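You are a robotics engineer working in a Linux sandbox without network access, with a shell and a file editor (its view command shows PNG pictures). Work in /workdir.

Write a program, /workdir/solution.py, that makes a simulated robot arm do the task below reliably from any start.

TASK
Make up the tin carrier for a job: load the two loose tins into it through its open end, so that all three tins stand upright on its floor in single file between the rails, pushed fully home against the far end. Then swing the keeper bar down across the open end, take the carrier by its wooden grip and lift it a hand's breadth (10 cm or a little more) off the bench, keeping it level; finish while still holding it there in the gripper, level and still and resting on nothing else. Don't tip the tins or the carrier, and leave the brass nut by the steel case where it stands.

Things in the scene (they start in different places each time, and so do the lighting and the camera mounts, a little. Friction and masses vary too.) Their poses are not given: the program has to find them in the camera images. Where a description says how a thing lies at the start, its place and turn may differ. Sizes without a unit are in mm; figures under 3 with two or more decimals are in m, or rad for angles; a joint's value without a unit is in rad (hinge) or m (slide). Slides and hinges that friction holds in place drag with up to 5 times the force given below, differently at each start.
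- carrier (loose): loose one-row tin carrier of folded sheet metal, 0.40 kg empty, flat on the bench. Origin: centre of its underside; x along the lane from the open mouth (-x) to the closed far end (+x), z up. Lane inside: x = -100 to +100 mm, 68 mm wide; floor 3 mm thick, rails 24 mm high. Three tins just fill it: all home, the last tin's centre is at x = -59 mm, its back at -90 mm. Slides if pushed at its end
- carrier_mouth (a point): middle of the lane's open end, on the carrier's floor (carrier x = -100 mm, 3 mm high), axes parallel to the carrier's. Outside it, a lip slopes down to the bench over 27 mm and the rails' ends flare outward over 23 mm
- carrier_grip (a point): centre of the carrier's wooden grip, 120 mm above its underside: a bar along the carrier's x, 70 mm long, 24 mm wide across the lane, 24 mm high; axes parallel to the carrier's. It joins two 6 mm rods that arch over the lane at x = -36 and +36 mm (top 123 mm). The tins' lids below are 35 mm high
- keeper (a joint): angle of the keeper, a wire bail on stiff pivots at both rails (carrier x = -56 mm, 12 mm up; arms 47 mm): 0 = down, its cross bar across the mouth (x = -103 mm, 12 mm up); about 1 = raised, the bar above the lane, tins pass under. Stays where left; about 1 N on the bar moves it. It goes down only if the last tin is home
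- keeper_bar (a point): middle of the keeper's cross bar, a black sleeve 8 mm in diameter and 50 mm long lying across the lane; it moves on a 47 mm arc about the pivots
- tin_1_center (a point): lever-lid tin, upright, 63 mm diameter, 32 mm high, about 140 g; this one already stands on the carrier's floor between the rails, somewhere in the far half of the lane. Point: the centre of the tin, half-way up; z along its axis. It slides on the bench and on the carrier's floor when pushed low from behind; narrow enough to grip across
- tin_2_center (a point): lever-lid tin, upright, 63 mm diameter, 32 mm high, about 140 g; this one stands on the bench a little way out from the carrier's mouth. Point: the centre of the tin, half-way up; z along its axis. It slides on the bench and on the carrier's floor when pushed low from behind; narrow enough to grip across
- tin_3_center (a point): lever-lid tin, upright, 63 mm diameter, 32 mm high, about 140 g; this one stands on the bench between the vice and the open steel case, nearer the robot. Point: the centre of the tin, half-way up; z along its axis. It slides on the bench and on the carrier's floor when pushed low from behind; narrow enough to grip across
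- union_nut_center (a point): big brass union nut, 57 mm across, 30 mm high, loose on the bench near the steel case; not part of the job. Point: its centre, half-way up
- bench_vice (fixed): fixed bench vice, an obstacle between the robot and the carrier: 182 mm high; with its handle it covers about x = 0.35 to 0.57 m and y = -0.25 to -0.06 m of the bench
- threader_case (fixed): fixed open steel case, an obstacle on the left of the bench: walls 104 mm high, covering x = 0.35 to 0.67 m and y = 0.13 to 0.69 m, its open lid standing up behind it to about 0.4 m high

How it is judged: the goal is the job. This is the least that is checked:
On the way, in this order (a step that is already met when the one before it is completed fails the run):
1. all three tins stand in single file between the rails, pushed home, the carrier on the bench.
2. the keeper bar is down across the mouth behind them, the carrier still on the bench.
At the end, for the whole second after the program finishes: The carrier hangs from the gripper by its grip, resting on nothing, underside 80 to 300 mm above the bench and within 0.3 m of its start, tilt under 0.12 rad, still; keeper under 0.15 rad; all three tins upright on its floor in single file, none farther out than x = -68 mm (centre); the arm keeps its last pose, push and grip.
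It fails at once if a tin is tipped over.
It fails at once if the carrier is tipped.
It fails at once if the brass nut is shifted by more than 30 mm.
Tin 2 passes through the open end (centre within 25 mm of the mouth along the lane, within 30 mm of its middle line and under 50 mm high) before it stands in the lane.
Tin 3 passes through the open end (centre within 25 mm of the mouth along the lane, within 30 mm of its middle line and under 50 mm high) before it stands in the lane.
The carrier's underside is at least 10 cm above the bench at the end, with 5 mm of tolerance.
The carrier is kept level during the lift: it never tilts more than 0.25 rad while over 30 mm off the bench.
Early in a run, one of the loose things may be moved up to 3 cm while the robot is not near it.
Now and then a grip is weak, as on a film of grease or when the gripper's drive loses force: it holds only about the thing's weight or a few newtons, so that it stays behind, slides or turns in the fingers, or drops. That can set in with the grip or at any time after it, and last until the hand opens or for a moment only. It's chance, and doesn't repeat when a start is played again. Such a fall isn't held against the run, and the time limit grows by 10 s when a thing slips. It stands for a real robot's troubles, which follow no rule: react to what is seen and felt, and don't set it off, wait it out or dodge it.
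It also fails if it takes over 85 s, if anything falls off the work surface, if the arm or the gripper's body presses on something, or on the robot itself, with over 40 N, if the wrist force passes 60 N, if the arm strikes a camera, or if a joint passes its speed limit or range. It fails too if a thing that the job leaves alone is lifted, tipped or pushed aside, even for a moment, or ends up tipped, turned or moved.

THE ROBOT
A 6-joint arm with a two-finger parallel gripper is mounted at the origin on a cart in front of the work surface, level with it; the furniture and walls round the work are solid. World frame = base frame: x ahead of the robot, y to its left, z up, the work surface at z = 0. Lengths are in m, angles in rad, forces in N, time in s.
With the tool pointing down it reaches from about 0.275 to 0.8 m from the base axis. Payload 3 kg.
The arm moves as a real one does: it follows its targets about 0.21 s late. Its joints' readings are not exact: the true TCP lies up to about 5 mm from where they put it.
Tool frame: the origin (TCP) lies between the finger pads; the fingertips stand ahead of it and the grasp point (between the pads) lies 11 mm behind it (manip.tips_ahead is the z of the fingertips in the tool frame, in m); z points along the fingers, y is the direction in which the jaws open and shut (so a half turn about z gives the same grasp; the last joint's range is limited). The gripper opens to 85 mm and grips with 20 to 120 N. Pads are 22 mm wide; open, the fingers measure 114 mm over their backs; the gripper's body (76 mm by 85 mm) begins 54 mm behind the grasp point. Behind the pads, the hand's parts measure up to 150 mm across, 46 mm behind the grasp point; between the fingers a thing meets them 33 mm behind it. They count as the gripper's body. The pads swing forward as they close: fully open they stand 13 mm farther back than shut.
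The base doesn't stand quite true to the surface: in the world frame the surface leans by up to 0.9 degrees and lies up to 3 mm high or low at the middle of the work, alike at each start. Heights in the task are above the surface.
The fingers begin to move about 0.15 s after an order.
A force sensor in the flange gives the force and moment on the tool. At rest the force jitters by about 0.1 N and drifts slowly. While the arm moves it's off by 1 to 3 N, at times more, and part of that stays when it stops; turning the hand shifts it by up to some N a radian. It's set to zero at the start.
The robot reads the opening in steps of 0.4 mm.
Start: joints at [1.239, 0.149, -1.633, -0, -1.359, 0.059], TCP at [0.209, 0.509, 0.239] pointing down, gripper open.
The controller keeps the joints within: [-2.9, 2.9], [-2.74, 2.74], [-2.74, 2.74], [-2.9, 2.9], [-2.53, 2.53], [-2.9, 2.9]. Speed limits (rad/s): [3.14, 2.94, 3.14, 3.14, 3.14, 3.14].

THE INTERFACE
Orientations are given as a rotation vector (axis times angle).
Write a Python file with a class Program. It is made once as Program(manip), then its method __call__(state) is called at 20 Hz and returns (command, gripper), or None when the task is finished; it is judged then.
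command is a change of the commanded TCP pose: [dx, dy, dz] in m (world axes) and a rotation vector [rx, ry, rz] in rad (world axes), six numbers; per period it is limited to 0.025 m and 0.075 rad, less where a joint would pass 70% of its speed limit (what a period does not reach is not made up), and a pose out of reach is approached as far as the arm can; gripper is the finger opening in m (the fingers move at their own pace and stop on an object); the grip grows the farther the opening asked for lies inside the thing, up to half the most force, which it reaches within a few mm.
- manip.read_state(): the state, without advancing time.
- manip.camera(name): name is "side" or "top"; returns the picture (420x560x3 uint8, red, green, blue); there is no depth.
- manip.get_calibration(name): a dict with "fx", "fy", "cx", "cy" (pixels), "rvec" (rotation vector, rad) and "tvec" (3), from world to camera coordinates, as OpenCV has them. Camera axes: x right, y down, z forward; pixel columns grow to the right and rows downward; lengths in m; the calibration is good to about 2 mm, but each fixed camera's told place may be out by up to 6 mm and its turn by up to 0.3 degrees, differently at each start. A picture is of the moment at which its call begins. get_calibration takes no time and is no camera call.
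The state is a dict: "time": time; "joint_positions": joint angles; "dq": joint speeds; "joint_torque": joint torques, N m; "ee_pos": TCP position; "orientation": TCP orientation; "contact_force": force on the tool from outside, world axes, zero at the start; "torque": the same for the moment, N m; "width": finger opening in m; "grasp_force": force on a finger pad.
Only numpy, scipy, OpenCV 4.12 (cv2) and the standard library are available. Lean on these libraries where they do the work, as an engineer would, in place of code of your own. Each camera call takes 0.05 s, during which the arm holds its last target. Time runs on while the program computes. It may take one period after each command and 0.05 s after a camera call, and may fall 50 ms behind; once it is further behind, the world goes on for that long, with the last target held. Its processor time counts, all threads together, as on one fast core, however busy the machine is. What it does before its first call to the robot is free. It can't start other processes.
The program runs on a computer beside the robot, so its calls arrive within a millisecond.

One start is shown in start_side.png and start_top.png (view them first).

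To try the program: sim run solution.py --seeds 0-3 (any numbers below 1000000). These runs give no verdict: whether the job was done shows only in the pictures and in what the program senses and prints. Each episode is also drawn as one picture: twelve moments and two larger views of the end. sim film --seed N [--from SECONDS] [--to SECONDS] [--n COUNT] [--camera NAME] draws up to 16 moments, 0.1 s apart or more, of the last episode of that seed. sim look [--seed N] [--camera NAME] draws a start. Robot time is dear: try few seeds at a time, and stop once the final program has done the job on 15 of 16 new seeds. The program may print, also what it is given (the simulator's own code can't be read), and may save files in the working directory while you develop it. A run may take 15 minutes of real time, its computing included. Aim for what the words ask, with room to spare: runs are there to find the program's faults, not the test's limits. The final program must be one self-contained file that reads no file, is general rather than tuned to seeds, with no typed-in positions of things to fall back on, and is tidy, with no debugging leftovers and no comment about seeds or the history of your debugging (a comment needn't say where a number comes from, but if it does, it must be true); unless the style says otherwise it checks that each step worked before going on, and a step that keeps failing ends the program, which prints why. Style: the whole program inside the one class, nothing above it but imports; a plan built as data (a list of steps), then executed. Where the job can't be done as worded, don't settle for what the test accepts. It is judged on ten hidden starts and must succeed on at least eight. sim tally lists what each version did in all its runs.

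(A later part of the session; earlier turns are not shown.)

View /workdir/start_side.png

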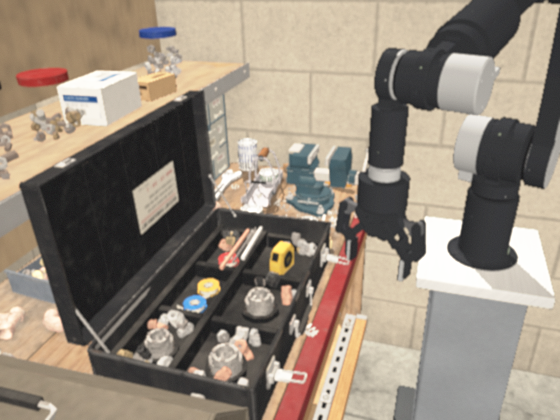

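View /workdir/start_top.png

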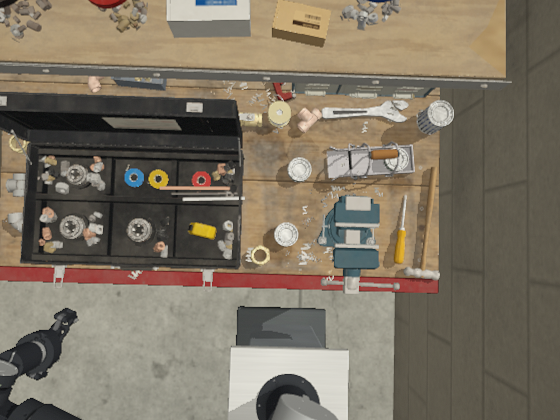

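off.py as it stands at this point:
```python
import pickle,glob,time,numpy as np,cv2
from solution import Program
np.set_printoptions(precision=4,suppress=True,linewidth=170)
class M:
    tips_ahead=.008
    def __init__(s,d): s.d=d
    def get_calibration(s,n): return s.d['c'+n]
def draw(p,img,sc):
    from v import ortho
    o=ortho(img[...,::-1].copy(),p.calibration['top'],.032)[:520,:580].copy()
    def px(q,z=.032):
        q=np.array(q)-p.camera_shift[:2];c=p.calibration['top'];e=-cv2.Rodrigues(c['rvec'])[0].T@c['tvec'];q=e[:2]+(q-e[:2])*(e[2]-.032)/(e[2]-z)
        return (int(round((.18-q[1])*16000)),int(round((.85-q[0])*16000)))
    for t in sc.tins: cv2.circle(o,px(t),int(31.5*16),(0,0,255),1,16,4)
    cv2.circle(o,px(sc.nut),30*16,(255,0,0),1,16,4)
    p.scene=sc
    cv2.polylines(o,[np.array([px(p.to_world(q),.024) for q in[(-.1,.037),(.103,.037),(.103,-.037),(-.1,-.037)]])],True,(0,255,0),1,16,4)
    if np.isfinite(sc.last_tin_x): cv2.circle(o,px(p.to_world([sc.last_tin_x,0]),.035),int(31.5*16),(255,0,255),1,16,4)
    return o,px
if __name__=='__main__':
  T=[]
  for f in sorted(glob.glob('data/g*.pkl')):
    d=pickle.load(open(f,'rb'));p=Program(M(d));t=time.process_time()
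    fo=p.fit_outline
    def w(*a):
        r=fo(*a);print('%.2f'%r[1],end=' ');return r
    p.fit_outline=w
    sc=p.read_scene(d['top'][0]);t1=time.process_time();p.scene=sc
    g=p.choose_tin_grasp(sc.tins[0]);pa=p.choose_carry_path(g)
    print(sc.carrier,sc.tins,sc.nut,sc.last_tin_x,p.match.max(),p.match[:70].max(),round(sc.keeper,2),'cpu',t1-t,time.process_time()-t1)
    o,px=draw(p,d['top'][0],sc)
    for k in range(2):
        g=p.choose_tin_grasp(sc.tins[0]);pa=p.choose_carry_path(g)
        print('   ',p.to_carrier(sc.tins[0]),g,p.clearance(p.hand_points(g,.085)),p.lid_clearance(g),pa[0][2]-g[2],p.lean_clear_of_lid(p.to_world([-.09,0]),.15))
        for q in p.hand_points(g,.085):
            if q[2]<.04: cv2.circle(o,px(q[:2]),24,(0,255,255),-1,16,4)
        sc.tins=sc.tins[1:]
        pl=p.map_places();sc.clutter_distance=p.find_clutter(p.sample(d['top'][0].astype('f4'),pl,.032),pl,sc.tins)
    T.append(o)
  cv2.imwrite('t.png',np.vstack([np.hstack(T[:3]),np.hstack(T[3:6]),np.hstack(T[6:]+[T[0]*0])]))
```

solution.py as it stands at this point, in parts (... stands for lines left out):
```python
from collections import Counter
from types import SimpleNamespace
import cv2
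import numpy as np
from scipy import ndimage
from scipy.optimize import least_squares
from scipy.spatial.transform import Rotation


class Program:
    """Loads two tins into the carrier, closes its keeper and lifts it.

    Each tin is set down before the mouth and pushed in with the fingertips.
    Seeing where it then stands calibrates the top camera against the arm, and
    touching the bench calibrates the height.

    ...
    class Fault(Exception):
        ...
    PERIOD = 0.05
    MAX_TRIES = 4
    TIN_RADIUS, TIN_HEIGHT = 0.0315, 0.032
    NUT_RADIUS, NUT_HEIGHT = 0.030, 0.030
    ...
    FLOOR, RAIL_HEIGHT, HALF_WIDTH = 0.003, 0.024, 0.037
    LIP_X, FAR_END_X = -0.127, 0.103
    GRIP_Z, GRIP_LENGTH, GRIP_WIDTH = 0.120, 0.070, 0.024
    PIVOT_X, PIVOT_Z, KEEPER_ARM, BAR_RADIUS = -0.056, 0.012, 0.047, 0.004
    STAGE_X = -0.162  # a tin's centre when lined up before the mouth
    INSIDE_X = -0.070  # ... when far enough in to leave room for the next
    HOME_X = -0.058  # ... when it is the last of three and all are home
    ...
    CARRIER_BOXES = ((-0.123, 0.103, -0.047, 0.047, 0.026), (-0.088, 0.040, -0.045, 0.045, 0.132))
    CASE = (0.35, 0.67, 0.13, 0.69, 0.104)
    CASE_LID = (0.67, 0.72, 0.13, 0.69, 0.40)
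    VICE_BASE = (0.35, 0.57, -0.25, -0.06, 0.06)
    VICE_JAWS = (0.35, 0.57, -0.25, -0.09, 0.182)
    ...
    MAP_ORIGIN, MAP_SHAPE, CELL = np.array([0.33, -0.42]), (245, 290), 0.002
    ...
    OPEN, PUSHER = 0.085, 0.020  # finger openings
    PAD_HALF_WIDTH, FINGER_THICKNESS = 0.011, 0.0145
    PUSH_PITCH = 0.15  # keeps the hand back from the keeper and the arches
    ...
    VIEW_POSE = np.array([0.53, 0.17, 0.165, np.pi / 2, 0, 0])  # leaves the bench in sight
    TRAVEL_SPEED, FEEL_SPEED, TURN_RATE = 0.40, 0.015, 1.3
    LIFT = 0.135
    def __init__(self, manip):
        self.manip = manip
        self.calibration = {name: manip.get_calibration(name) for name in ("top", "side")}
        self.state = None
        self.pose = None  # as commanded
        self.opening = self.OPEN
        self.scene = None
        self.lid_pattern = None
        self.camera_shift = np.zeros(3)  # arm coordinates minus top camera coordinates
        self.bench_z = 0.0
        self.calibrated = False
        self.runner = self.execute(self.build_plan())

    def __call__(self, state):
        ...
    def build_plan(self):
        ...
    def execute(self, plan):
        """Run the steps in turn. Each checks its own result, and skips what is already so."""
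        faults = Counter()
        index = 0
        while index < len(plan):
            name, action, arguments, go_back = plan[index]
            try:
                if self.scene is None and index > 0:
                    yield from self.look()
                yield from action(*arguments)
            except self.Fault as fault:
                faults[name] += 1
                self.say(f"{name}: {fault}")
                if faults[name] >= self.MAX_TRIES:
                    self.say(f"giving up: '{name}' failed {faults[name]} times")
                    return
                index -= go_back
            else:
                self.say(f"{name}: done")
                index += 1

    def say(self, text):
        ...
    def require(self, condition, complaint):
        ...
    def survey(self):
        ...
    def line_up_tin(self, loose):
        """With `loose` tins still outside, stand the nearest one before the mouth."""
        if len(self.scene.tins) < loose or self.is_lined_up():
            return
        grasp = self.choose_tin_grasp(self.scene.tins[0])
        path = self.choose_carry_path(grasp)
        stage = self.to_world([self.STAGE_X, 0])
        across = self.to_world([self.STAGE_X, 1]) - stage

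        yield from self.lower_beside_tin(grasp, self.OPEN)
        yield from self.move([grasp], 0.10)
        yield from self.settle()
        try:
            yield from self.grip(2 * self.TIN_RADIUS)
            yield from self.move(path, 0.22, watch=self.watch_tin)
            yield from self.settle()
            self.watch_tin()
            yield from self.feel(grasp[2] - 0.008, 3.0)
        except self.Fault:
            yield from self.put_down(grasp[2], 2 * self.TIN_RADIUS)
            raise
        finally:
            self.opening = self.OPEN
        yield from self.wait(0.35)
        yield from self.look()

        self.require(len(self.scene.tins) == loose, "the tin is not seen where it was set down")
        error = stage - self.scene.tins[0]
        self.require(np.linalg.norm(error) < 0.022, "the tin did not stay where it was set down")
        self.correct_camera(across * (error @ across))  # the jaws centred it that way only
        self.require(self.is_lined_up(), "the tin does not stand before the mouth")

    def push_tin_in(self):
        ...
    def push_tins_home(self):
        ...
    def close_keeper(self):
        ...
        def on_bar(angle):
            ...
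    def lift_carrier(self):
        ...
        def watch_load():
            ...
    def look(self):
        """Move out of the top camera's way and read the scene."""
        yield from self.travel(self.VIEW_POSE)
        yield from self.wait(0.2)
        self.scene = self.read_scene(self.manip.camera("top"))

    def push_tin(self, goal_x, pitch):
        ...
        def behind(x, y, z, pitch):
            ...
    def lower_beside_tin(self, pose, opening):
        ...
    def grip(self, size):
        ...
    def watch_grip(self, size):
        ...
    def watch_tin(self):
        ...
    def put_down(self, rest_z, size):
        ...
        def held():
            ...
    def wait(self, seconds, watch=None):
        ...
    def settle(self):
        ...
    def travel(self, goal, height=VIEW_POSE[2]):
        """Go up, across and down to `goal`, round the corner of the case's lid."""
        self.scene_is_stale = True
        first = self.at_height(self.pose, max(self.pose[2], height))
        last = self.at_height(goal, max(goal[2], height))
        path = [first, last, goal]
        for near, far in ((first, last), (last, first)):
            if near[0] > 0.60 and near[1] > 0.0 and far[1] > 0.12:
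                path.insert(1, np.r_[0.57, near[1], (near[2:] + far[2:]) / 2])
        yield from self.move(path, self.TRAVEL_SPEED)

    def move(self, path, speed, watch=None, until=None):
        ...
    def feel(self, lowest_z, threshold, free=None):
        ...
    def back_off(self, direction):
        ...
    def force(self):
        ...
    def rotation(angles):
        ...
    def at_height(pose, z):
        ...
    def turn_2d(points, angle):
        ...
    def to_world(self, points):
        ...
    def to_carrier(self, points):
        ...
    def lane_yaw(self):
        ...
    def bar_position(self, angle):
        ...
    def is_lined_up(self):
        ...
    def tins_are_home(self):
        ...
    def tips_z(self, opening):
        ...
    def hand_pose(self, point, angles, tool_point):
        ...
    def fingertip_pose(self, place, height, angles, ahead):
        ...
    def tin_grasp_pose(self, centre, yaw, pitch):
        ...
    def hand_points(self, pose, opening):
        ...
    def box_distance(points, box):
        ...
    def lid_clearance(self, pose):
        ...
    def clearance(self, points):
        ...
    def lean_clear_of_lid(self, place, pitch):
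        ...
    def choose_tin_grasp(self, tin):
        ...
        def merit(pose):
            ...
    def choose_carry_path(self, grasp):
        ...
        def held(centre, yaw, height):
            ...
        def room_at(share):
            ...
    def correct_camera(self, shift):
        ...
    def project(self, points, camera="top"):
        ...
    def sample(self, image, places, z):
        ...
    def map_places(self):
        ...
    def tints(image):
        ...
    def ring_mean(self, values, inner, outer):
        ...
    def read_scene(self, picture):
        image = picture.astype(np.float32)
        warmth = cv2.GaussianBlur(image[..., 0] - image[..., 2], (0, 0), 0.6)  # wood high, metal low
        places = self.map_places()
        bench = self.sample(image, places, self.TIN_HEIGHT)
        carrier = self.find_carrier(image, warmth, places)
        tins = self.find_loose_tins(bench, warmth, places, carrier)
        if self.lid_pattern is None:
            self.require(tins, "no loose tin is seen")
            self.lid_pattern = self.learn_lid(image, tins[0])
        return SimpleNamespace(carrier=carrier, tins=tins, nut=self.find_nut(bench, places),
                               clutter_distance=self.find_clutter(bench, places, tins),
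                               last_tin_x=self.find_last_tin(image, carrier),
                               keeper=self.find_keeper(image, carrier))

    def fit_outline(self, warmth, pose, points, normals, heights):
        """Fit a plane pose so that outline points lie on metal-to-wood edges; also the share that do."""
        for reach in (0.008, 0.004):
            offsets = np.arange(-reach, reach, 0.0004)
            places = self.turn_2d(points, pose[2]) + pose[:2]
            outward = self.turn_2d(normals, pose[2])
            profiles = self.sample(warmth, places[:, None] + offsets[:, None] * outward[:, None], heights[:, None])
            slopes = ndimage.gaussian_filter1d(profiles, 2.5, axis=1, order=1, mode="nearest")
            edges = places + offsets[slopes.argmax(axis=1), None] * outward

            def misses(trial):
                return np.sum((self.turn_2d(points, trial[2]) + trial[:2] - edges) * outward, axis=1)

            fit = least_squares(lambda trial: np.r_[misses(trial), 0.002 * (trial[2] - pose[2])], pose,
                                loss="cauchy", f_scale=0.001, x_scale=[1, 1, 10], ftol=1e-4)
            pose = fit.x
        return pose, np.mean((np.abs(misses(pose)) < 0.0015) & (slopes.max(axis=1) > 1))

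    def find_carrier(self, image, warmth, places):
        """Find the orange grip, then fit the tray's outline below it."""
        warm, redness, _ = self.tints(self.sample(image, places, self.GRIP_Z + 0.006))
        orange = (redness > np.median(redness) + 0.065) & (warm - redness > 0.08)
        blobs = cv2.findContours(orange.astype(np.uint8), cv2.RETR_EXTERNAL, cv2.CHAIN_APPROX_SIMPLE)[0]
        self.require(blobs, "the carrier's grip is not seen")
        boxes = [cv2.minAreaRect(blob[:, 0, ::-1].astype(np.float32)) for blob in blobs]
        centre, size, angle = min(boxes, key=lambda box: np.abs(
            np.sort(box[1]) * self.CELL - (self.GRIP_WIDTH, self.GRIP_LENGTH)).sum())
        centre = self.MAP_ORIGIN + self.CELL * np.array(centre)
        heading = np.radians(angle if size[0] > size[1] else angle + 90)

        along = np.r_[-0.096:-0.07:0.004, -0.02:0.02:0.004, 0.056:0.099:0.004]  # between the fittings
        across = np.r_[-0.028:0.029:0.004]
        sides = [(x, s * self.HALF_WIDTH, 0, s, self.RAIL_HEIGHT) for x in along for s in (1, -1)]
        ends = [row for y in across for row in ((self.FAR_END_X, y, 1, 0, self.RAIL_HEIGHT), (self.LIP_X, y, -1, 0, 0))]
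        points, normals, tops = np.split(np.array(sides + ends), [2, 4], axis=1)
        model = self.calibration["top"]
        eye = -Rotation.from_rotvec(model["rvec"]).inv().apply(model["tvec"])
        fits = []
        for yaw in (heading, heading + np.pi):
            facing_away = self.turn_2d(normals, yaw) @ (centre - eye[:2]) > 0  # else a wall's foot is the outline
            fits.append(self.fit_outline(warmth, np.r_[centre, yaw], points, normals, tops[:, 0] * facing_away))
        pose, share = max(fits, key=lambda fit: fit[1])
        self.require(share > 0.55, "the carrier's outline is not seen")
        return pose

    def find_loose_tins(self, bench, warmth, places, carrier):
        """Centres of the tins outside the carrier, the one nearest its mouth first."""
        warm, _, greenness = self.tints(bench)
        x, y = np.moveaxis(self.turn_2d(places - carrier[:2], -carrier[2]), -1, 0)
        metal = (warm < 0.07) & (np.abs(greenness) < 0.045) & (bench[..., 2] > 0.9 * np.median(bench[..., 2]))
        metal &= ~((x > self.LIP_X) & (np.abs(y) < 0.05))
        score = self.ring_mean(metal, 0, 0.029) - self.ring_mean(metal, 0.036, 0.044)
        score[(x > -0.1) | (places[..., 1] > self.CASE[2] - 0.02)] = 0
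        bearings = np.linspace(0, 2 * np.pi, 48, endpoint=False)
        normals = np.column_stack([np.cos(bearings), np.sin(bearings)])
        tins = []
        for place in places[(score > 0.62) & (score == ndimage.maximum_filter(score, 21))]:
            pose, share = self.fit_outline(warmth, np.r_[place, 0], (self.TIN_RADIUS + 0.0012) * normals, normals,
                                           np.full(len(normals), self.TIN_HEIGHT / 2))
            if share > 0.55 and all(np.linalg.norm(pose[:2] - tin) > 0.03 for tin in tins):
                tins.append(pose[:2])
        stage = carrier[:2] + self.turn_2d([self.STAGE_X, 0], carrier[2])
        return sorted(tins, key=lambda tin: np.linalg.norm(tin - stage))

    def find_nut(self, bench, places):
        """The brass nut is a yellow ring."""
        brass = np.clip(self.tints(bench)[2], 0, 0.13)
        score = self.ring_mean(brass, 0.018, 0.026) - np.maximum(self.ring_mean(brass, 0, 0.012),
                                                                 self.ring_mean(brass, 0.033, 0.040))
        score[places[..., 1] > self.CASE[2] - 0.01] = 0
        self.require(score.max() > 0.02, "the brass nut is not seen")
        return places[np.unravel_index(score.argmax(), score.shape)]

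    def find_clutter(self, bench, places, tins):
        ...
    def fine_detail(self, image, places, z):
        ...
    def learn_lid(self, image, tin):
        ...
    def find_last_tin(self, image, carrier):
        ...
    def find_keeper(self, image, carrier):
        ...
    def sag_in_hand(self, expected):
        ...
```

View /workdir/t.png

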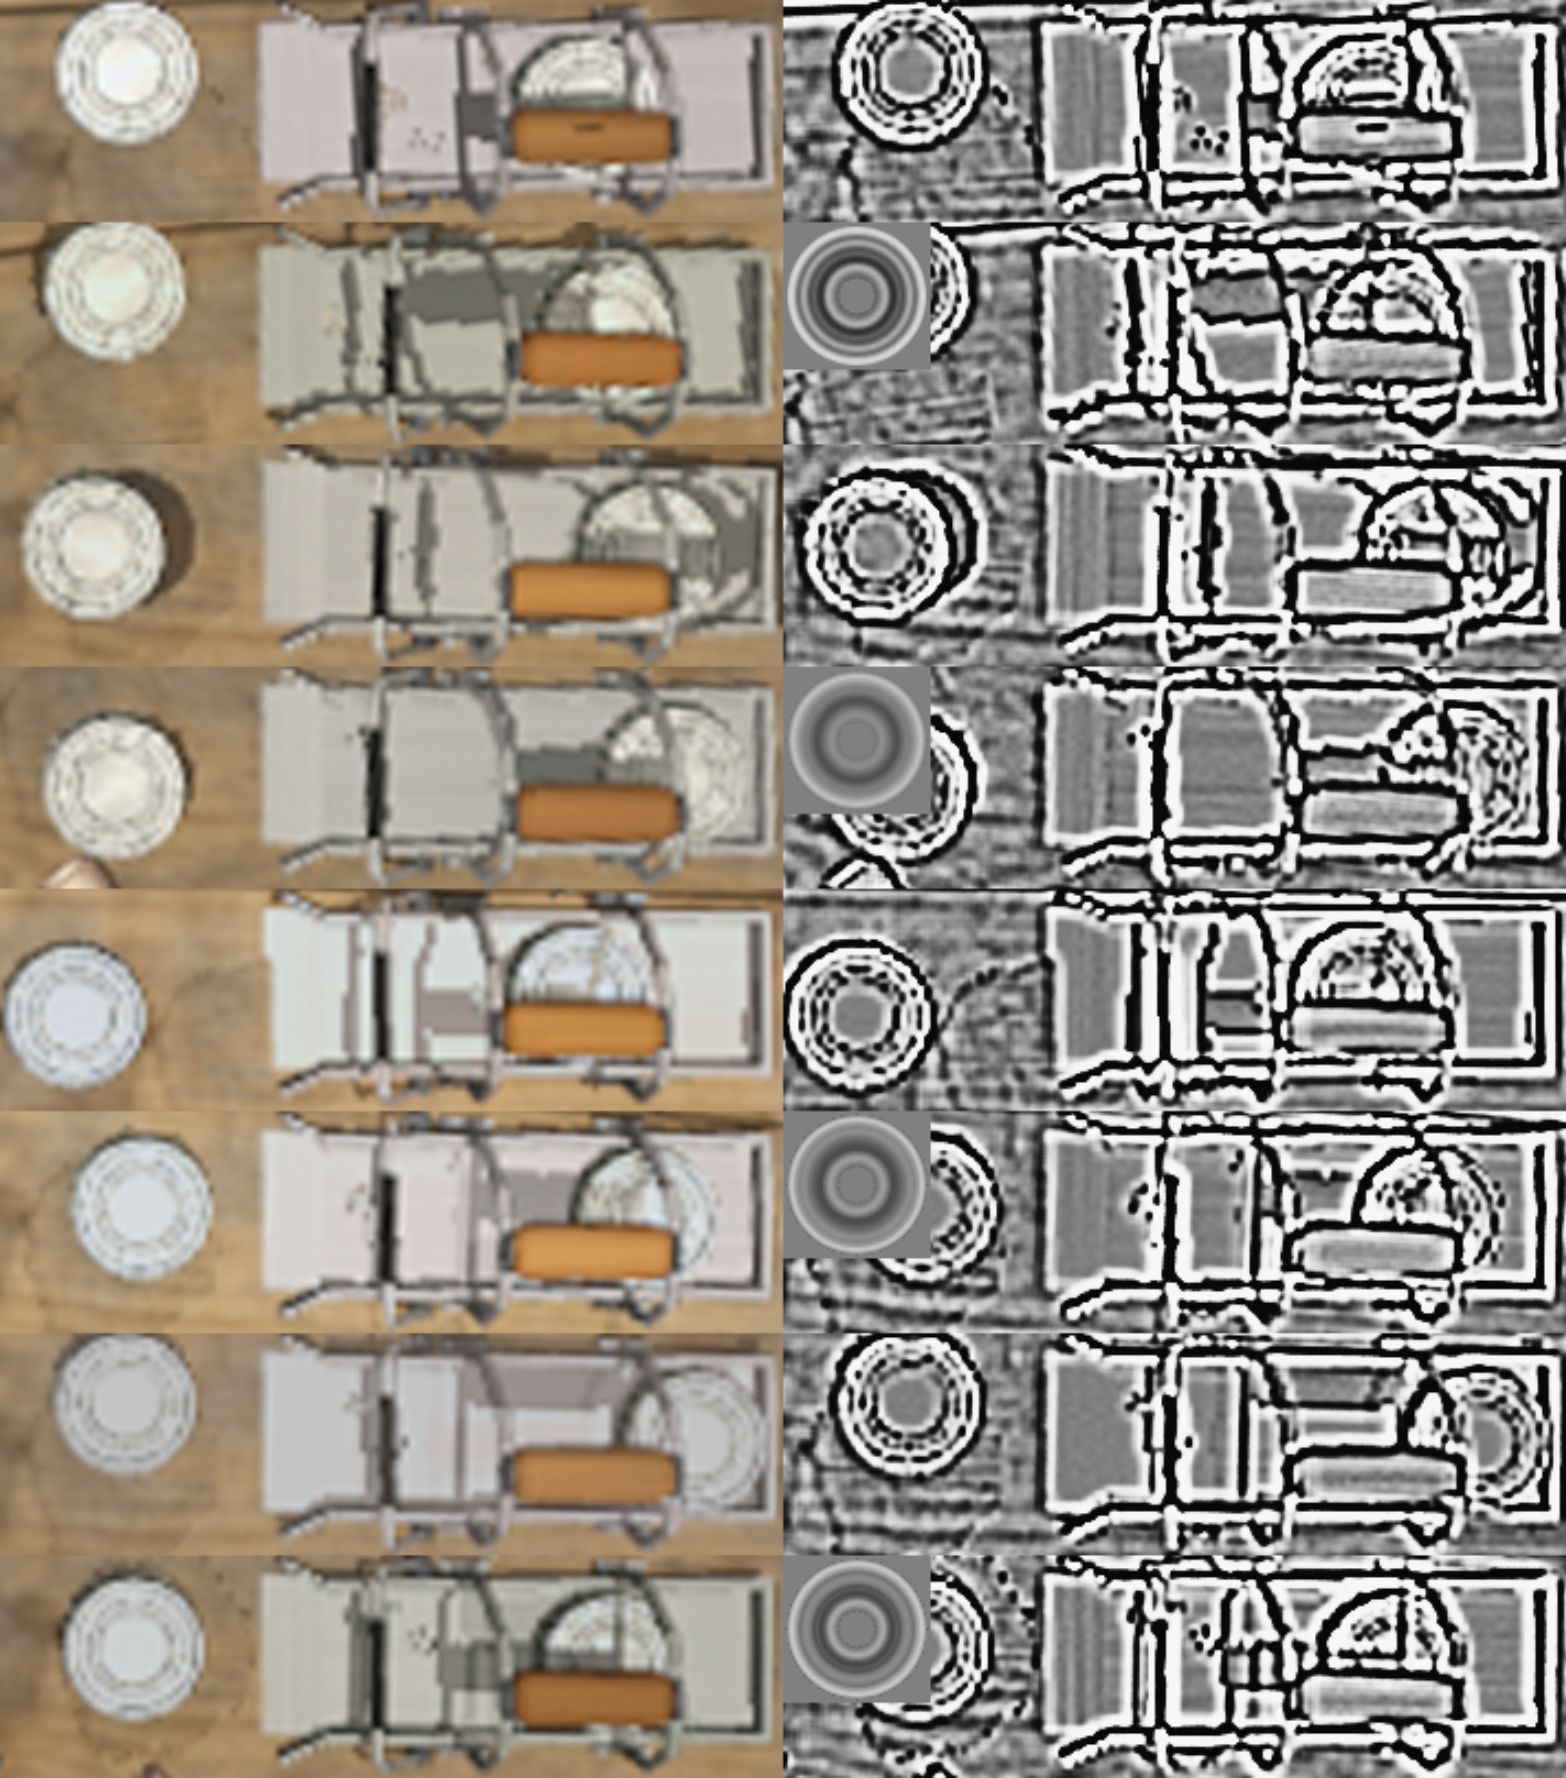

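```bash
cd /workdir; python3 - <<'E'
s=open('solution.py').read()
def rep(a,b):
    global s
    assert s.count(a)==1,(a,s.count(a)); s=s.replace(a,b)
rep('''        warmth = cv2.GaussianBlur(image[..., 0] - image[..., 2], (0, 0), 0.6)  # wood high, metal low
''','')
rep("self.find_carrier(image, warmth, places)","self.find_carrier(image, places)")
rep("self.find_loose_tins(bench, warmth, places, carrier)","self.find_loose_tins(image, bench, places, carrier)")
rep("def find_carrier(self, image, warmth, places)","def find_carrier(self, image, places)")
rep("def find_loose_tins(self, bench, warmth, places, carrier)","def find_loose_tins(self, image, bench, places, carrier)")
rep('''def fit_outline(self, warmth, pose, points, normals, heights):
        """Fit a plane pose so that outline points lie on metal-to-wood edges; also the share that do."""''','''def fit_outline(self, contrast, pose, points, normals, heights):
        """Fit a pose (x, y, yaw) that puts the points where `contrast` rises outward; also the share that do."""''')
rep("self.sample(warmth, places[:, None]","self.sample(contrast, places[:, None]")
rep("(slopes.max(axis=1) > 1)","(slopes.max(axis=1) > 0.002)")
rep('''        fits = []
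''','''        warmth = self.tints(cv2.GaussianBlur(image, (0, 0), 0.5))[0]  # wood high, metal low, in shadow too
        fits = []
''')
rep('''        tins = []
        for place in places[(score > 0.62) & (score == ndimage.maximum_filter(score, 21))]:
            pose, share = self.fit_outline(warmth, np.r_[place, 0], (self.TIN_RADIUS + 0.0012) * normals, normals,
                                           np.full(len(normals), self.TIN_HEIGHT / 2))
            if share > 0.55 and all(np.linalg.norm(pose[:2] - tin) > 0.03 for tin in tins):
''','''        darkness = -image[..., 2] / 255
        blobs, count = ndimage.label(score > 0.6)
        tins = []
        for cell in ndimage.center_of_mass(score, blobs, range(1, count + 1)):
            pose, share = self.fit_outline(darkness, np.r_[self.MAP_ORIGIN + self.CELL * np.array(cell), 0],
                                           self.TIN_RADIUS * normals, normals, np.full(len(normals), self.TIN_HEIGHT))
            if share > 0.55 and all(np.linalg.norm(pose[:2] - tin) > self.TIN_RADIUS for tin in tins):
''')
a=s.index('        """The brass nut is a yellow');b=s.index('        return places[np.unravel')
s=s[:a]+'''        """The brass nut is a ring, paler and less red than the wood seen through it and around it."""
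        redness = self.tints(bench)[1]
        brass = (redness < np.median(redness) - 0.03) & (bench[..., 1] > 0.8 * np.median(bench[..., 1]))
        score = (self.ring_mean(brass, 0.018, 0.025) - self.ring_mean(brass, 0, 0.011)
                 - self.ring_mean(brass, 0.032, 0.038))
        score[(places[..., 1] > self.CASE[2] - 0.01) | (places[..., 1] < self.VICE_BASE[3])] = 0
        self.nutscore = score
        self.require(score.max() > 0.4, "the brass nut is not seen")
'''+s[b:]
rep('''        self.calibrated = False
''','''        self.calibrated = False
        self.tin_was_placed = False
        self.keeper_pressed = False
''')
rep("        self.scene_is_stale = True\n","        self.scene_is_stale = True\n")
rep("self.scene is None and index > 0","self.scene_is_stale and index > 0")
rep("        self.scene = None\n","        self.scene = None\n        self.scene_is_stale = True\n")
rep('''self.manip.camera("top"))
''','''self.manip.camera("top"))
        self.scene_is_stale = False
''')
rep('''  # the jaws centred it that way only
''','''  # the jaws centred it that way only
        self.tin_was_placed = True
''')
open('solution.py','w').write(s)
E
sed -i "s/sc.last_tin_x,p.match.max()/'nut',p.nutscore.max(),np.where(np.linalg.norm(p.map_places()-sc.nut,axis=-1)>.03,p.nutscore,0).max(),sc.last_tin_x,p.match.max()/" off.py; python3 off.py | grep -v '^  '
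cat > mk.py <<'E'
import sys
s=open('solution.py').read().replace('class Program:','class Base:')
s+='''
import pickle,time
np.set_printoptions(precision=4,suppress=True,linewidth=170)
class Program(Base):
    def __init__(s,m):
        s.log=[];s.looks=[];s.sides=[];s.id=time.time_ns();print('id',s.id);super().__init__(m)
    def __call__(s,st):
        r=super().__call__(st)
        s.log.append(dict(st,pose=s.pose.copy(),op=s.opening))
        if r is None or len(s.log)%400==0:
            pickle.dump((s.log,s.looks,s.calibration,s.sides),open('/workdir/data/r%d.pkl'%s.id,'wb'))
        return r
    def read_scene(s,pic):
        s.looks.append([s.state['time'],pic,s.camera_shift.copy(),getattr(s,'goal',None)])
        sc=super().read_scene(pic)
        HACK
        print('   look %.1f'%s.state['time'],sc.carrier,[s.turn_2d(t-sc.carrier[:2],-sc.carrier[2]) for t in sc.tins],'nut',sc.nut,'last %.4f keeper %.2f'%(sc.last_tin_x,sc.keeper))
        return sc
    def push_tin(s,g,p):
        s.goal=g
        yield from super().push_tin(g,p)
    def correct_camera(s,d):
        super().correct_camera(d);print('   shift',d,s.camera_shift[:2],'bench %.4f'%s.bench_z)
    def feel(s,z,t,free=None):
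        r=yield from super().feel(z,t,free)
        if r is not None or t>10: print('   feel %.1f'%s.state['time'],t,None if r is None else round(r-z,4))
        return r
    def choose_carry_path(s,g):
        r=super().choose_carry_path(g);print('   grasp',g,round(r[0][2]-g[2],3));return r
    def sag_in_hand(s,e):
        s.sides.append((s.manip.camera('side'),e)) if SIDE else 0
        r=super().sag_in_hand(e);print('   sag %.4f'%r,s.force(),s.state['torque'],s.state['width'],s.state['grasp_force']);return r
'''
s=s.replace('HACK',"if hasattr(s,'goal'): sc.last_tin_x=min(s.goal,-.058)" if 'hack' in sys.argv else '').replace('SIDE',str('side' in sys.argv))
open('dbg.py','w').write(s)
E
```

```text
0.62 0.76 0.94 1.00 [ 0.6557 -0.2017  4.759 ] [array([ 0.6291, -0.0123]), array([ 0.5153, -0.0097])] [0.458 0.08 ] nut 0.8625001 0.23035716 0.019 0.46549416 0.34159043 0.96 cpu 0.10422842399999999 0.035740626000000164
0.56 0.88 0.98 0.98 [ 0.6631 -0.2157  4.8431] [array([ 0.6172, -0.0224]), array([0.4995, 0.0549])] [0.412 0.084] nut 0.75952387 0.22183359 -inf 0.3470553 0.34614387 1.12 cpu 0.0971467060000002 0.03502775299999983
0.59 0.77 1.00 1.00 [ 0.6652 -0.2024  4.6322] [array([0.6787, 0.0047]), array([0.5166, 0.0586])] [0.416 0.016] nut 0.6489077 0.2585481 -0.042 0.55104727 0.3108837 1.04 cpu 0.10976311399999994 0.03676502500000001
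0.59 0.74 0.98 0.98 [ 0.6778 -0.2301  4.6149] [array([ 0.7024, -0.0321]), array([0.5711, 0.0402])] [0.496 0.1  ] nut 0.58750004 0.2188574 0.056 0.4467975 0.3112562 0.94 cpu 0.10443418800000015 0.03685452399999978
0.58 0.83 1.00 1.00 [ 0.6456 -0.1565  4.6842] [array([0.6595, 0.0593]), array([0.4321, 0.0562])] [0.512 0.088] nut 0.96250004 0.2635248 -0.094 0.56124246 0.42134732 1.05 cpu 0.10499869700000009 0.037194219999999945
0.59 0.92 1.00 1.00 [ 0.6435 -0.2124  4.6279] [array([ 0.6531, -0.027 ]), array([0.5369, 0.0331])] [0.45 0.08] nut 0.9208334 0.28214288 0.045 0.47762334 0.26351464 1.1 cpu 0.10551808200000012 0.03693347299999994
0.60 0.79 1.00 0.98 [ 0.6668 -0.2191  4.7067] [array([ 0.6495, -0.0239]), array([0.4632, 0.0746])] [ 0.436 -0.008] nut 0.79523814 0.2125 0.065 0.6961364 0.3364419 1.05 cpu 0.10575328500000003 0.03700765799999983
0.58 0.85 0.96 1.00 [ 0.6794 -0.1996  4.6723] [array([ 0.679, -0.01 ]), array([0.5309, 0.0046])] [0.522 0.102] nut 0.8958334 0.28909552 -inf 0.34698597 0.2565542 0.99 cpu 0.10895480199999996 0.03738746500000012
```

```bash
cd /workdir; cat > o3.py <<'E'
from off import *
from scipy import ndimage
for f in sorted(glob.glob('data/g*.pkl')):
    d=pickle.load(open(f,'rb'));p=Program(M(d));fo=p.fit_outline;rec=[]
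    def w(*a):
        r=fo(*a);rec.append((a,r));return r
    p.fit_outline=w;sc=p.read_scene(d['top'][0])
    (c,_,pts,nr,h),(pose,sh)=max(rec[:2],key=lambda r:r[1][1])
    off=np.arange(-.005,.005,.0004);pl=p.turn_2d(pts,pose[2])+pose[:2];o=p.turn_2d(nr,pose[2])
    e=off[ndimage.gaussian_filter1d(p.sample(c,pl[:,None]+off[:,None]*o[:,None],h[:,None]),2.5,axis=1,order=1,mode='nearest').argmax(1)]*1000
    print([ '%.1f(%.1f)'%(np.median(e[(nr==n).all(1)]),e[(nr==n).all(1)].std()) for n in[(1,0),(-1,0),(0,1),(0,-1)]])
E
python3 o3.py
```

```text
['3.0(0.2)', '0.6(0.3)', '0.6(0.9)', '1.0(0.8)']
['1.0(0.4)', '1.0(0.3)', '0.6(1.1)', '1.0(0.5)']
['3.0(0.2)', '0.6(0.4)', '0.6(1.0)', '0.6(0.7)']
['0.6(0.4)', '2.6(0.2)', '0.6(1.2)', '0.6(0.7)']
['-0.2(0.1)', '-1.8(1.7)', '-0.2(0.5)', '0.0(0.6)']
['1.0(0.3)', '1.0(0.2)', '0.6(1.1)', '0.6(0.5)']
['0.6(0.3)', '3.0(0.2)', '0.2(0.8)', '0.4(0.7)']
['0.6(0.0)', '1.8(0.3)', '0.2(1.0)', '0.2(0.8)']
```

```bash
cd /workdir; python3 - <<'E'
s=open('solution.py').read()
def rep(a,b):
    global s
    assert s.count(a)==1,(a,s.count(a)); s=s.replace(a,b)
rep('''[2, 4], axis=1)
''','''[2, 4], axis=1)
        points = points + 0.001 * normals  # bright metal bleeds into the wood
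''')
rep("f_scale=0.001","f_scale=0.0015")
rep("< 0.0015) & (slopes","< 0.002) & (slopes")
open('solution.py','w').write(s)
E
python3 off.py | grep -v '^  ' | cut -c1-50; python3 mk.py hack side; sim run dbg.py --seeds 0-1
```

```text
0.58 0.95 0.98 1.00 [ 0.6557 -0.2032  4.7573] [arr
0.59 0.97 1.00 1.00 [ 0.6631 -0.2158  4.8421] [arr
0.59 0.97 1.00 1.00 [ 0.6652 -0.2036  4.6334] [arr
0.63 0.94 1.00 1.00 [ 0.6779 -0.2293  4.6147] [arr
0.59 0.86 1.00 1.00 [ 0.6457 -0.156   4.6816] [arr
0.62 0.97 1.00 1.00 [ 0.6436 -0.2123  4.6275] [arr
0.57 0.97 1.00 1.00 [ 0.6668 -0.2178  4.7076] [arr
0.59 0.94 0.98 1.00 [ 0.6795 -0.199   4.6726] [arr
seed 0: ran (4.45 s)
  peaks (forces smoothed over 0.04 s; joint_speed as a share of its limit): {'wrist_N': 1.33, 'joint_speed': 0.35}
  printed:
    id 1799218581039578264
    [  1.6 s] survey the bench: the brass nut is not seen
    [  2.1 s] survey the bench: the brass nut is not seen
    [  2.6 s] survey the bench: the brass nut is not seen
    [  3.1 s] survey the bench: the brass nut is not seen
    [  3.1 s] giving up: 'survey the bench' failed 4 times
seed 1: ran (24.28 s, 0.18 s of it while the program computed)
  peaks (forces smoothed over 0.04 s; joint_speed as a share of its limit): {'wrist_N': 42.0, 'joint_speed': 0.35}
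  printed:
    id 1799218580687414523
       look 1.6 [ 0.6631 -0.2158  4.8419] [array([-0.1976, -0.0205]), array([-0.2896, -0.1273])] nut [0.412 0.084] last -inf keeper 1.12
    [  1.6 s] survey the bench: done
       grasp [ 0.6172 -0.0225  0.0115  1.4385  0.      0.    ] 0.009
    [  6.1 s] line up the first loose tin: the hand ran into something
       look 7.4 [ 0.6631 -0.2158  4.8421] [array([-0.1958, -0.0198]), array([-0.2767, -0.1058])] nut [0.412 0.084] last -inf keeper 1.12
       grasp [ 0.6182 -0.0242  0.0115  1.4387  0.      0.    ] 0.009
    [ 11.8 s] line up the first loose tin: the hand ran into something
       look 13.2 [ 0.6631 -0.2158  4.8423] [array([-0.1925, -0.0195]), array([-0.2767, -0.1057])] nut [0.412 0.084] last -inf keeper 1.12
       grasp [ 0.6189 -0.0274  0.0115  1.4389  0.      0.    ] 0.009
    [ 17.3 s] line up the first loose tin: the hand ran into something
       look 18.6 [ 0.6631 -0.2158  4.8418] [array([-0.1928, -0.0206]), array([-0.2767, -0.1058])] nut [0.412 0.084] last -inf keeper 1.12
       grasp [ 0.6177 -0.0272  0.0115  1.4384  0.      0.    ] 0.009
    [ 23.0 s] line up the first loose tin: the hand ran into something
    [ 23.0 s] giving up: 'line up the first loose tin' failed 4 times
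seed 0 drawn, picture: /workdir/pics/film_11_0.png
seed 1 drawn, picture: /workdir/pics/film_11_1.png
2 run
```

```bash
cd /workdir; cat > lg.py <<'E'
import pickle,sys,glob,numpy as np
np.set_printoptions(precision=4,suppress=True,linewidth=170)
log=pickle.load(open(glob.glob('data/r*%s.pkl'%sys.argv[1])[0],'rb'))[0]
for l in log[::int(sys.argv[4]) if len(sys.argv)>4 else 1]:
    if float(sys.argv[2])<=l['time']<=float(sys.argv[3]): print('%.2f'%l['time'],l['pose'],l['ee_pos'],l['contact_force'].round(1),'%.3f %.4f %.1f'%(l['op'],l['width'],l['grasp_force']))
E
python3 lg.py 414523 3.2 6.4; python3 -c "
import pickle,cv2
l=pickle.load(open('data/r1799218581039578264.pkl','rb'))[1]
cv2.imwrite('t.png',cv2.resize(l[1][1][80:300,180:460,::-1],None,fx=4,fy=4))"
```

View /workdir/t.png

```text
3.23 [ 0.6172 -0.0225  0.034   1.4385  0.      0.    ] [ 0.6193 -0.0228  0.0381] [2.  1.8 0.3] 0.085 0.0848 0.0
3.27 [ 0.6172 -0.0225  0.034   1.4385  0.      0.    ] [ 0.619  -0.0228  0.0375] [1.9 1.8 0.2] 0.085 0.0848 0.0
3.33 [ 0.6172 -0.0225  0.034   1.4385  0.      0.    ] [ 0.6187 -0.0228  0.0369] [1.3 1.9 0.5] 0.085 0.0848 0.0
3.38 [ 0.6172 -0.0225  0.034   1.4385  0.      0.    ] [ 0.6185 -0.0228  0.0364] [1.2 1.9 0.4] 0.085 0.0848 0.0
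3.42 [ 0.6172 -0.0225  0.0333  1.4385  0.      0.    ] [ 0.6182 -0.0228  0.036 ] [1.6 2.2 0.6] 0.085 0.0848 0.0
3.48 [ 0.6172 -0.0225  0.0325  1.4385  0.      0.    ] [ 0.618  -0.0228  0.0357] [1.7 1.9 0.7] 0.085 0.0848 0.0
3.52 [ 0.6172 -0.0225  0.0318  1.4385  0.      0.    ] [ 0.6179 -0.0226  0.0353] [1.5 2.1 0.4] 0.085 0.0848 0.0
3.58 [ 0.6172 -0.0225  0.031   1.4385  0.      0.    ] [ 0.6177 -0.0224  0.035 ] [2.  2.1 0.3] 0.085 0.0848 0.0
3.62 [ 0.6172 -0.0225  0.0303  1.4385  0.      0.    ] [ 0.6177 -0.0224  0.0345] [ 2.1  1.9 -0. ] 0.085 0.0848 0.0
3.67 [ 0.6172 -0.0225  0.0295  1.4385  0.      0.    ] [ 0.6176 -0.0224  0.0339] [1.6 1.8 0.1] 0.085 0.0848 0.0
3.73 [ 0.6172 -0.0225  0.0288  1.4385  0.      0.    ] [ 0.6175 -0.0224  0.0332] [ 2.   2.2 -0.3] 0.085 0.0848 0.0
3.77 [ 0.6172 -0.0225  0.028   1.4385  0.      0.    ] [ 0.6175 -0.0224  0.0324] [ 1.6  2.5 -0.3] 0.085 0.0848 0.0
3.83 [ 0.6172 -0.0225  0.0273  1.4385  0.      0.    ] [ 0.6174 -0.0224  0.0316] [ 1.5  2.3 -0.6] 0.085 0.0848 0.0
3.88 [ 0.6172 -0.0225  0.0265  1.4385  0.      0.    ] [ 0.6174 -0.0224  0.0308] [ 1.2  2.4 -0.1] 0.085 0.0848 0.0
3.92 [ 0.6172 -0.0225  0.0258  1.4385  0.      0.    ] [ 0.6173 -0.0224  0.0301] [1.3 1.9 0.3] 0.085 0.0848 0.0
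3.98 [ 0.6172 -0.0225  0.025   1.4385  0.      0.    ] [ 0.6173 -0.0224  0.0293] [1.1 2.  0.2] 0.085 0.0848 0.0
4.03 [ 0.6172 -0.0225  0.0243  1.4385  0.      0.    ] [ 0.6173 -0.0224  0.0286] [0.6 1.9 0.3] 0.085 0.0848 0.0
4.08 [ 0.6172 -0.0225  0.0235  1.4385  0.      0.    ] [ 0.6173 -0.0224  0.0278] [ 1.2  2.3 -0. ] 0.085 0.0848 0.0
4.12 [ 0.6172 -0.0225  0.0227  1.4385  0.      0.    ] [ 0.6173 -0.0224  0.0271] [1.3 1.8 0. ] 0.085 0.0848 0.0
4.17 [ 0.6172 -0.0225  0.022   1.4385  0.      0.    ] [ 0.6173 -0.0224  0.0263] [1.5 1.9 0.3] 0.085 0.0848 0.0
4.22 [ 0.6172 -0.0225  0.0212  1.4385  0.      0.    ] [ 0.6173 -0.0224  0.0256] [ 1.5  1.6 -0.2] 0.085 0.0848 0.0
4.28 [ 0.6172 -0.0225  0.0205  1.4385  0.      0.    ] [ 0.6173 -0.0224  0.0248] [1.6 1.8 0.2] 0.085 0.0848 0.0
4.33 [ 0.6172 -0.0225  0.02    1.4385  0.      0.    ] [ 0.6173 -0.0224  0.0241] [1.1 1.9 0.3] 0.085 0.0848 0.0
4.38 [ 0.6172 -0.0225  0.0183  1.4385  0.      0.    ] [ 0.6173 -0.0224  0.0233] [1.1 2.  0.4] 0.085 0.0848 0.0
4.42 [ 0.6172 -0.0225  0.0155  1.4385  0.      0.    ] [ 0.6173 -0.0224  0.0226] [1.  1.3 0.3] 0.085 0.0848 0.0
4.47 [ 0.6172 -0.0225  0.0127  1.4385  0.      0.    ] [ 0.6173 -0.0224  0.0219] [1.  1.4 0.2] 0.085 0.0848 0.0
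4.53 [ 0.6172 -0.0225  0.0115  1.4385  0.      0.    ] [ 0.6174 -0.0224  0.0209] [1.8 1.7 0.2] 0.085 0.0848 0.0
4.58 [ 0.6172 -0.0225  0.0115  1.4385  0.      0.    ] [ 0.6175 -0.0224  0.0196] [2.  1.7 0.8] 0.085 0.0848 0.0
4.62 [ 0.6172 -0.0225  0.0115  1.4385  0.      0.    ] [ 0.6175 -0.0224  0.0179] [1.8 1.3 0.7] 0.085 0.0848 0.0
4.67 [ 0.6172 -0.0225  0.0115  1.4385  0.      0.    ] [ 0.6174 -0.0224  0.0159] [1.5 1.3 0.2] 0.085 0.0848 0.0
4.72 [ 0.6172 -0.0225  0.0115  1.4385  0.      0.    ] [ 0.6172 -0.0224  0.0143] [1.5 1.8 0.3] 0.085 0.0848 0.0
4.78 [ 0.6172 -0.0225  0.0115  1.4385  0.      0.    ] [ 0.617  -0.0224  0.0132] [1.5 2.  0.8] 0.051 0.0848 0.0
4.83 [ 0.6172 -0.0225  0.0115  1.4385  0.      0.    ] [ 0.617  -0.0224  0.0126] [1.8 2.1 0.5] 0.051 0.0848 0.0
4.88 [ 0.6172 -0.0225  0.0115  1.4385  0.      0.    ] [ 0.6171 -0.0224  0.0123] [1.8 1.8 1. ] 0.051 0.0848 0.0
4.92 [ 0.6172 -0.0225  0.0115  1.4385  0.      0.    ] [ 0.6172 -0.0224  0.0122] [1.6 1.7 0.8] 0.051 0.0848 0.0
4.97 [ 0.6172 -0.0225  0.0115  1.4385  0.      0.    ] [ 0.6172 -0.0224  0.0122] [1.6 1.5 0.9] 0.051 0.0794 0.0
5.03 [ 0.6172 -0.0225  0.0115  1.4385  0.      0.    ] [ 0.6173 -0.0224  0.0122] [1.6 1.5 0.9] 0.051 0.0727 0.0
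5.08 [ 0.6172 -0.0225  0.0115  1.4385  0.      0.    ] [ 0.6175 -0.0224  0.0123] [8.2 0.4 2.8] 0.051 0.0657 2.2
5.12 [ 0.6172 -0.0225  0.0115  1.4385  0.      0.    ] [ 0.6178 -0.0224  0.0126] [-6.4  3.6 44.3] 0.051 0.0618 64.7
5.17 [ 0.6172 -0.0225  0.0115  1.4385  0.      0.    ] [ 0.6177 -0.0224  0.0126] [-5.6  3.8 40.5] 0.051 0.0618 64.0
5.22 [ 0.6174 -0.0226  0.0133  1.4409  0.      0.    ] [ 0.6177 -0.0224  0.0126] [-5.6  3.6 40.6] 0.051 0.0618 64.0
5.28 [ 0.6188 -0.0237  0.0151  1.4562  0.      0.    ] [ 0.6177 -0.0224  0.0126] [-5.4  3.7 40.7] 0.051 0.0618 64.0
5.33 [ 0.6213 -0.0256  0.0169  1.4846  0.      0.    ] [ 0.6177 -0.0224  0.0126] [-5.6  3.6 40.7] 0.051 0.0618 64.0
5.38 [ 0.6249 -0.0284  0.0187  1.526   0.      0.    ] [ 0.6177 -0.0224  0.0127] [-5.9  3.7 40.5] 0.051 0.0618 64.1
5.42 [ 0.6295 -0.0323  0.0205  1.5783  0.      0.    ] [ 0.6178 -0.0224  0.0126] [-5.8  3.2 38.1] 0.051 0.0618 64.1
5.47 [ 0.618  -0.0224  0.0123  1.5783  0.      0.    ] [ 0.6179 -0.0224  0.0128] [-1.   1.6  6. ] 0.051 0.0618 63.6
5.53 [ 0.618  -0.0224  0.0116  1.5783  0.      0.    ] [ 0.6185 -0.023   0.0131] [ 1.7  2.4 -0.6] 0.051 0.0618 65.2
5.58 [ 0.618  -0.0224  0.0115  1.5783  0.      0.    ] [ 0.6197 -0.024   0.0135] [ 2.6  1.5 -0.6] 0.051 0.0618 65.2
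5.62 [ 0.618  -0.0224  0.0115  1.5783  0.      0.    ] [ 0.6197 -0.024   0.0131] [ 0.3  3.1 -2.2] 0.085 0.0618 65.3
5.67 [ 0.618  -0.0224  0.0115  1.5783  0.      0.    ] [ 0.6198 -0.0241  0.0131] [ 1.5  3.1 -1.4] 0.085 0.0618 65.3
5.72 [ 0.618  -0.0224  0.0115  1.5783  0.      0.    ] [ 0.6196 -0.0241  0.013 ] [ 1.8  2.7 -1.1] 0.085 0.0618 65.2
5.78 [ 0.618  -0.0224  0.0115  1.5783  0.      0.    ] [ 0.6194 -0.0241  0.0128] [ 0.   1.6 17.3] 0.085 0.0618 66.7
5.83 [ 0.618  -0.0224  0.0115  1.5783  0.      0.    ] [ 0.6189 -0.0241  0.0121] [2.5 1.9 1.9] 0.085 0.0676 0.0
5.88 [ 0.618  -0.0224  0.0115  1.5783  0.      0.    ] [ 0.6181 -0.0241  0.0113] [2.  2.1 0.8] 0.085 0.0743 0.0
5.92 [ 0.618  -0.0224  0.0115  1.5783  0.      0.    ] [ 0.6175 -0.0241  0.0107] [1.6 2.9 0.2] 0.085 0.0809 0.0
5.97 [ 0.618  -0.0224  0.0115  1.5783  0.      0.    ] [ 0.6173 -0.0241  0.0104] [1.3 2.7 0.5] 0.085 0.0848 0.0
6.03 [ 0.618  -0.0224  0.0115  1.5783  0.      0.    ] [ 0.6172 -0.0241  0.0103] [1.6 2.6 0.2] 0.085 0.0848 0.0
6.08 [ 0.618  -0.0224  0.0155  1.5783  0.      0.    ] [ 0.6172 -0.0241  0.0102] [1.7 2.6 0.6] 0.085 0.0848 0.0
6.12 [ 0.618  -0.0224  0.0235  1.5783  0.      0.    ] [ 0.6172 -0.0241  0.0102] [1.8 2.7 0.4] 0.085 0.0848 0.0
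6.17 [ 0.618  -0.0224  0.0355  1.5783  0.      0.    ] [ 0.6172 -0.0241  0.0102] [1.5 2.7 0.3] 0.085 0.0848 0.0
6.22 [ 0.618  -0.0224  0.0515  1.5783  0.      0.    ] [ 0.6174 -0.0241  0.0106] [ 1.5  2.8 -0.2] 0.085 0.0848 0.0
6.28 [ 0.618  -0.0224  0.0715  1.5783  0.      0.    ] [ 0.6181 -0.0237  0.013 ] [ 2.1  2.5 -1. ] 0.085 0.0848 0.0
6.33 [ 0.618  -0.0224  0.0915  1.5783  0.      0.    ] [ 0.6173 -0.0232  0.018 ] [ 1.9  2.6 -2.1] 0.085 0.0848 0.0
6.38 [ 0.618  -0.0224  0.1115  1.5783  0.      0.    ] [ 0.615  -0.0229  0.0259] [ 1.3  3.  -1.7] 0.085 0.0848 0.0
```

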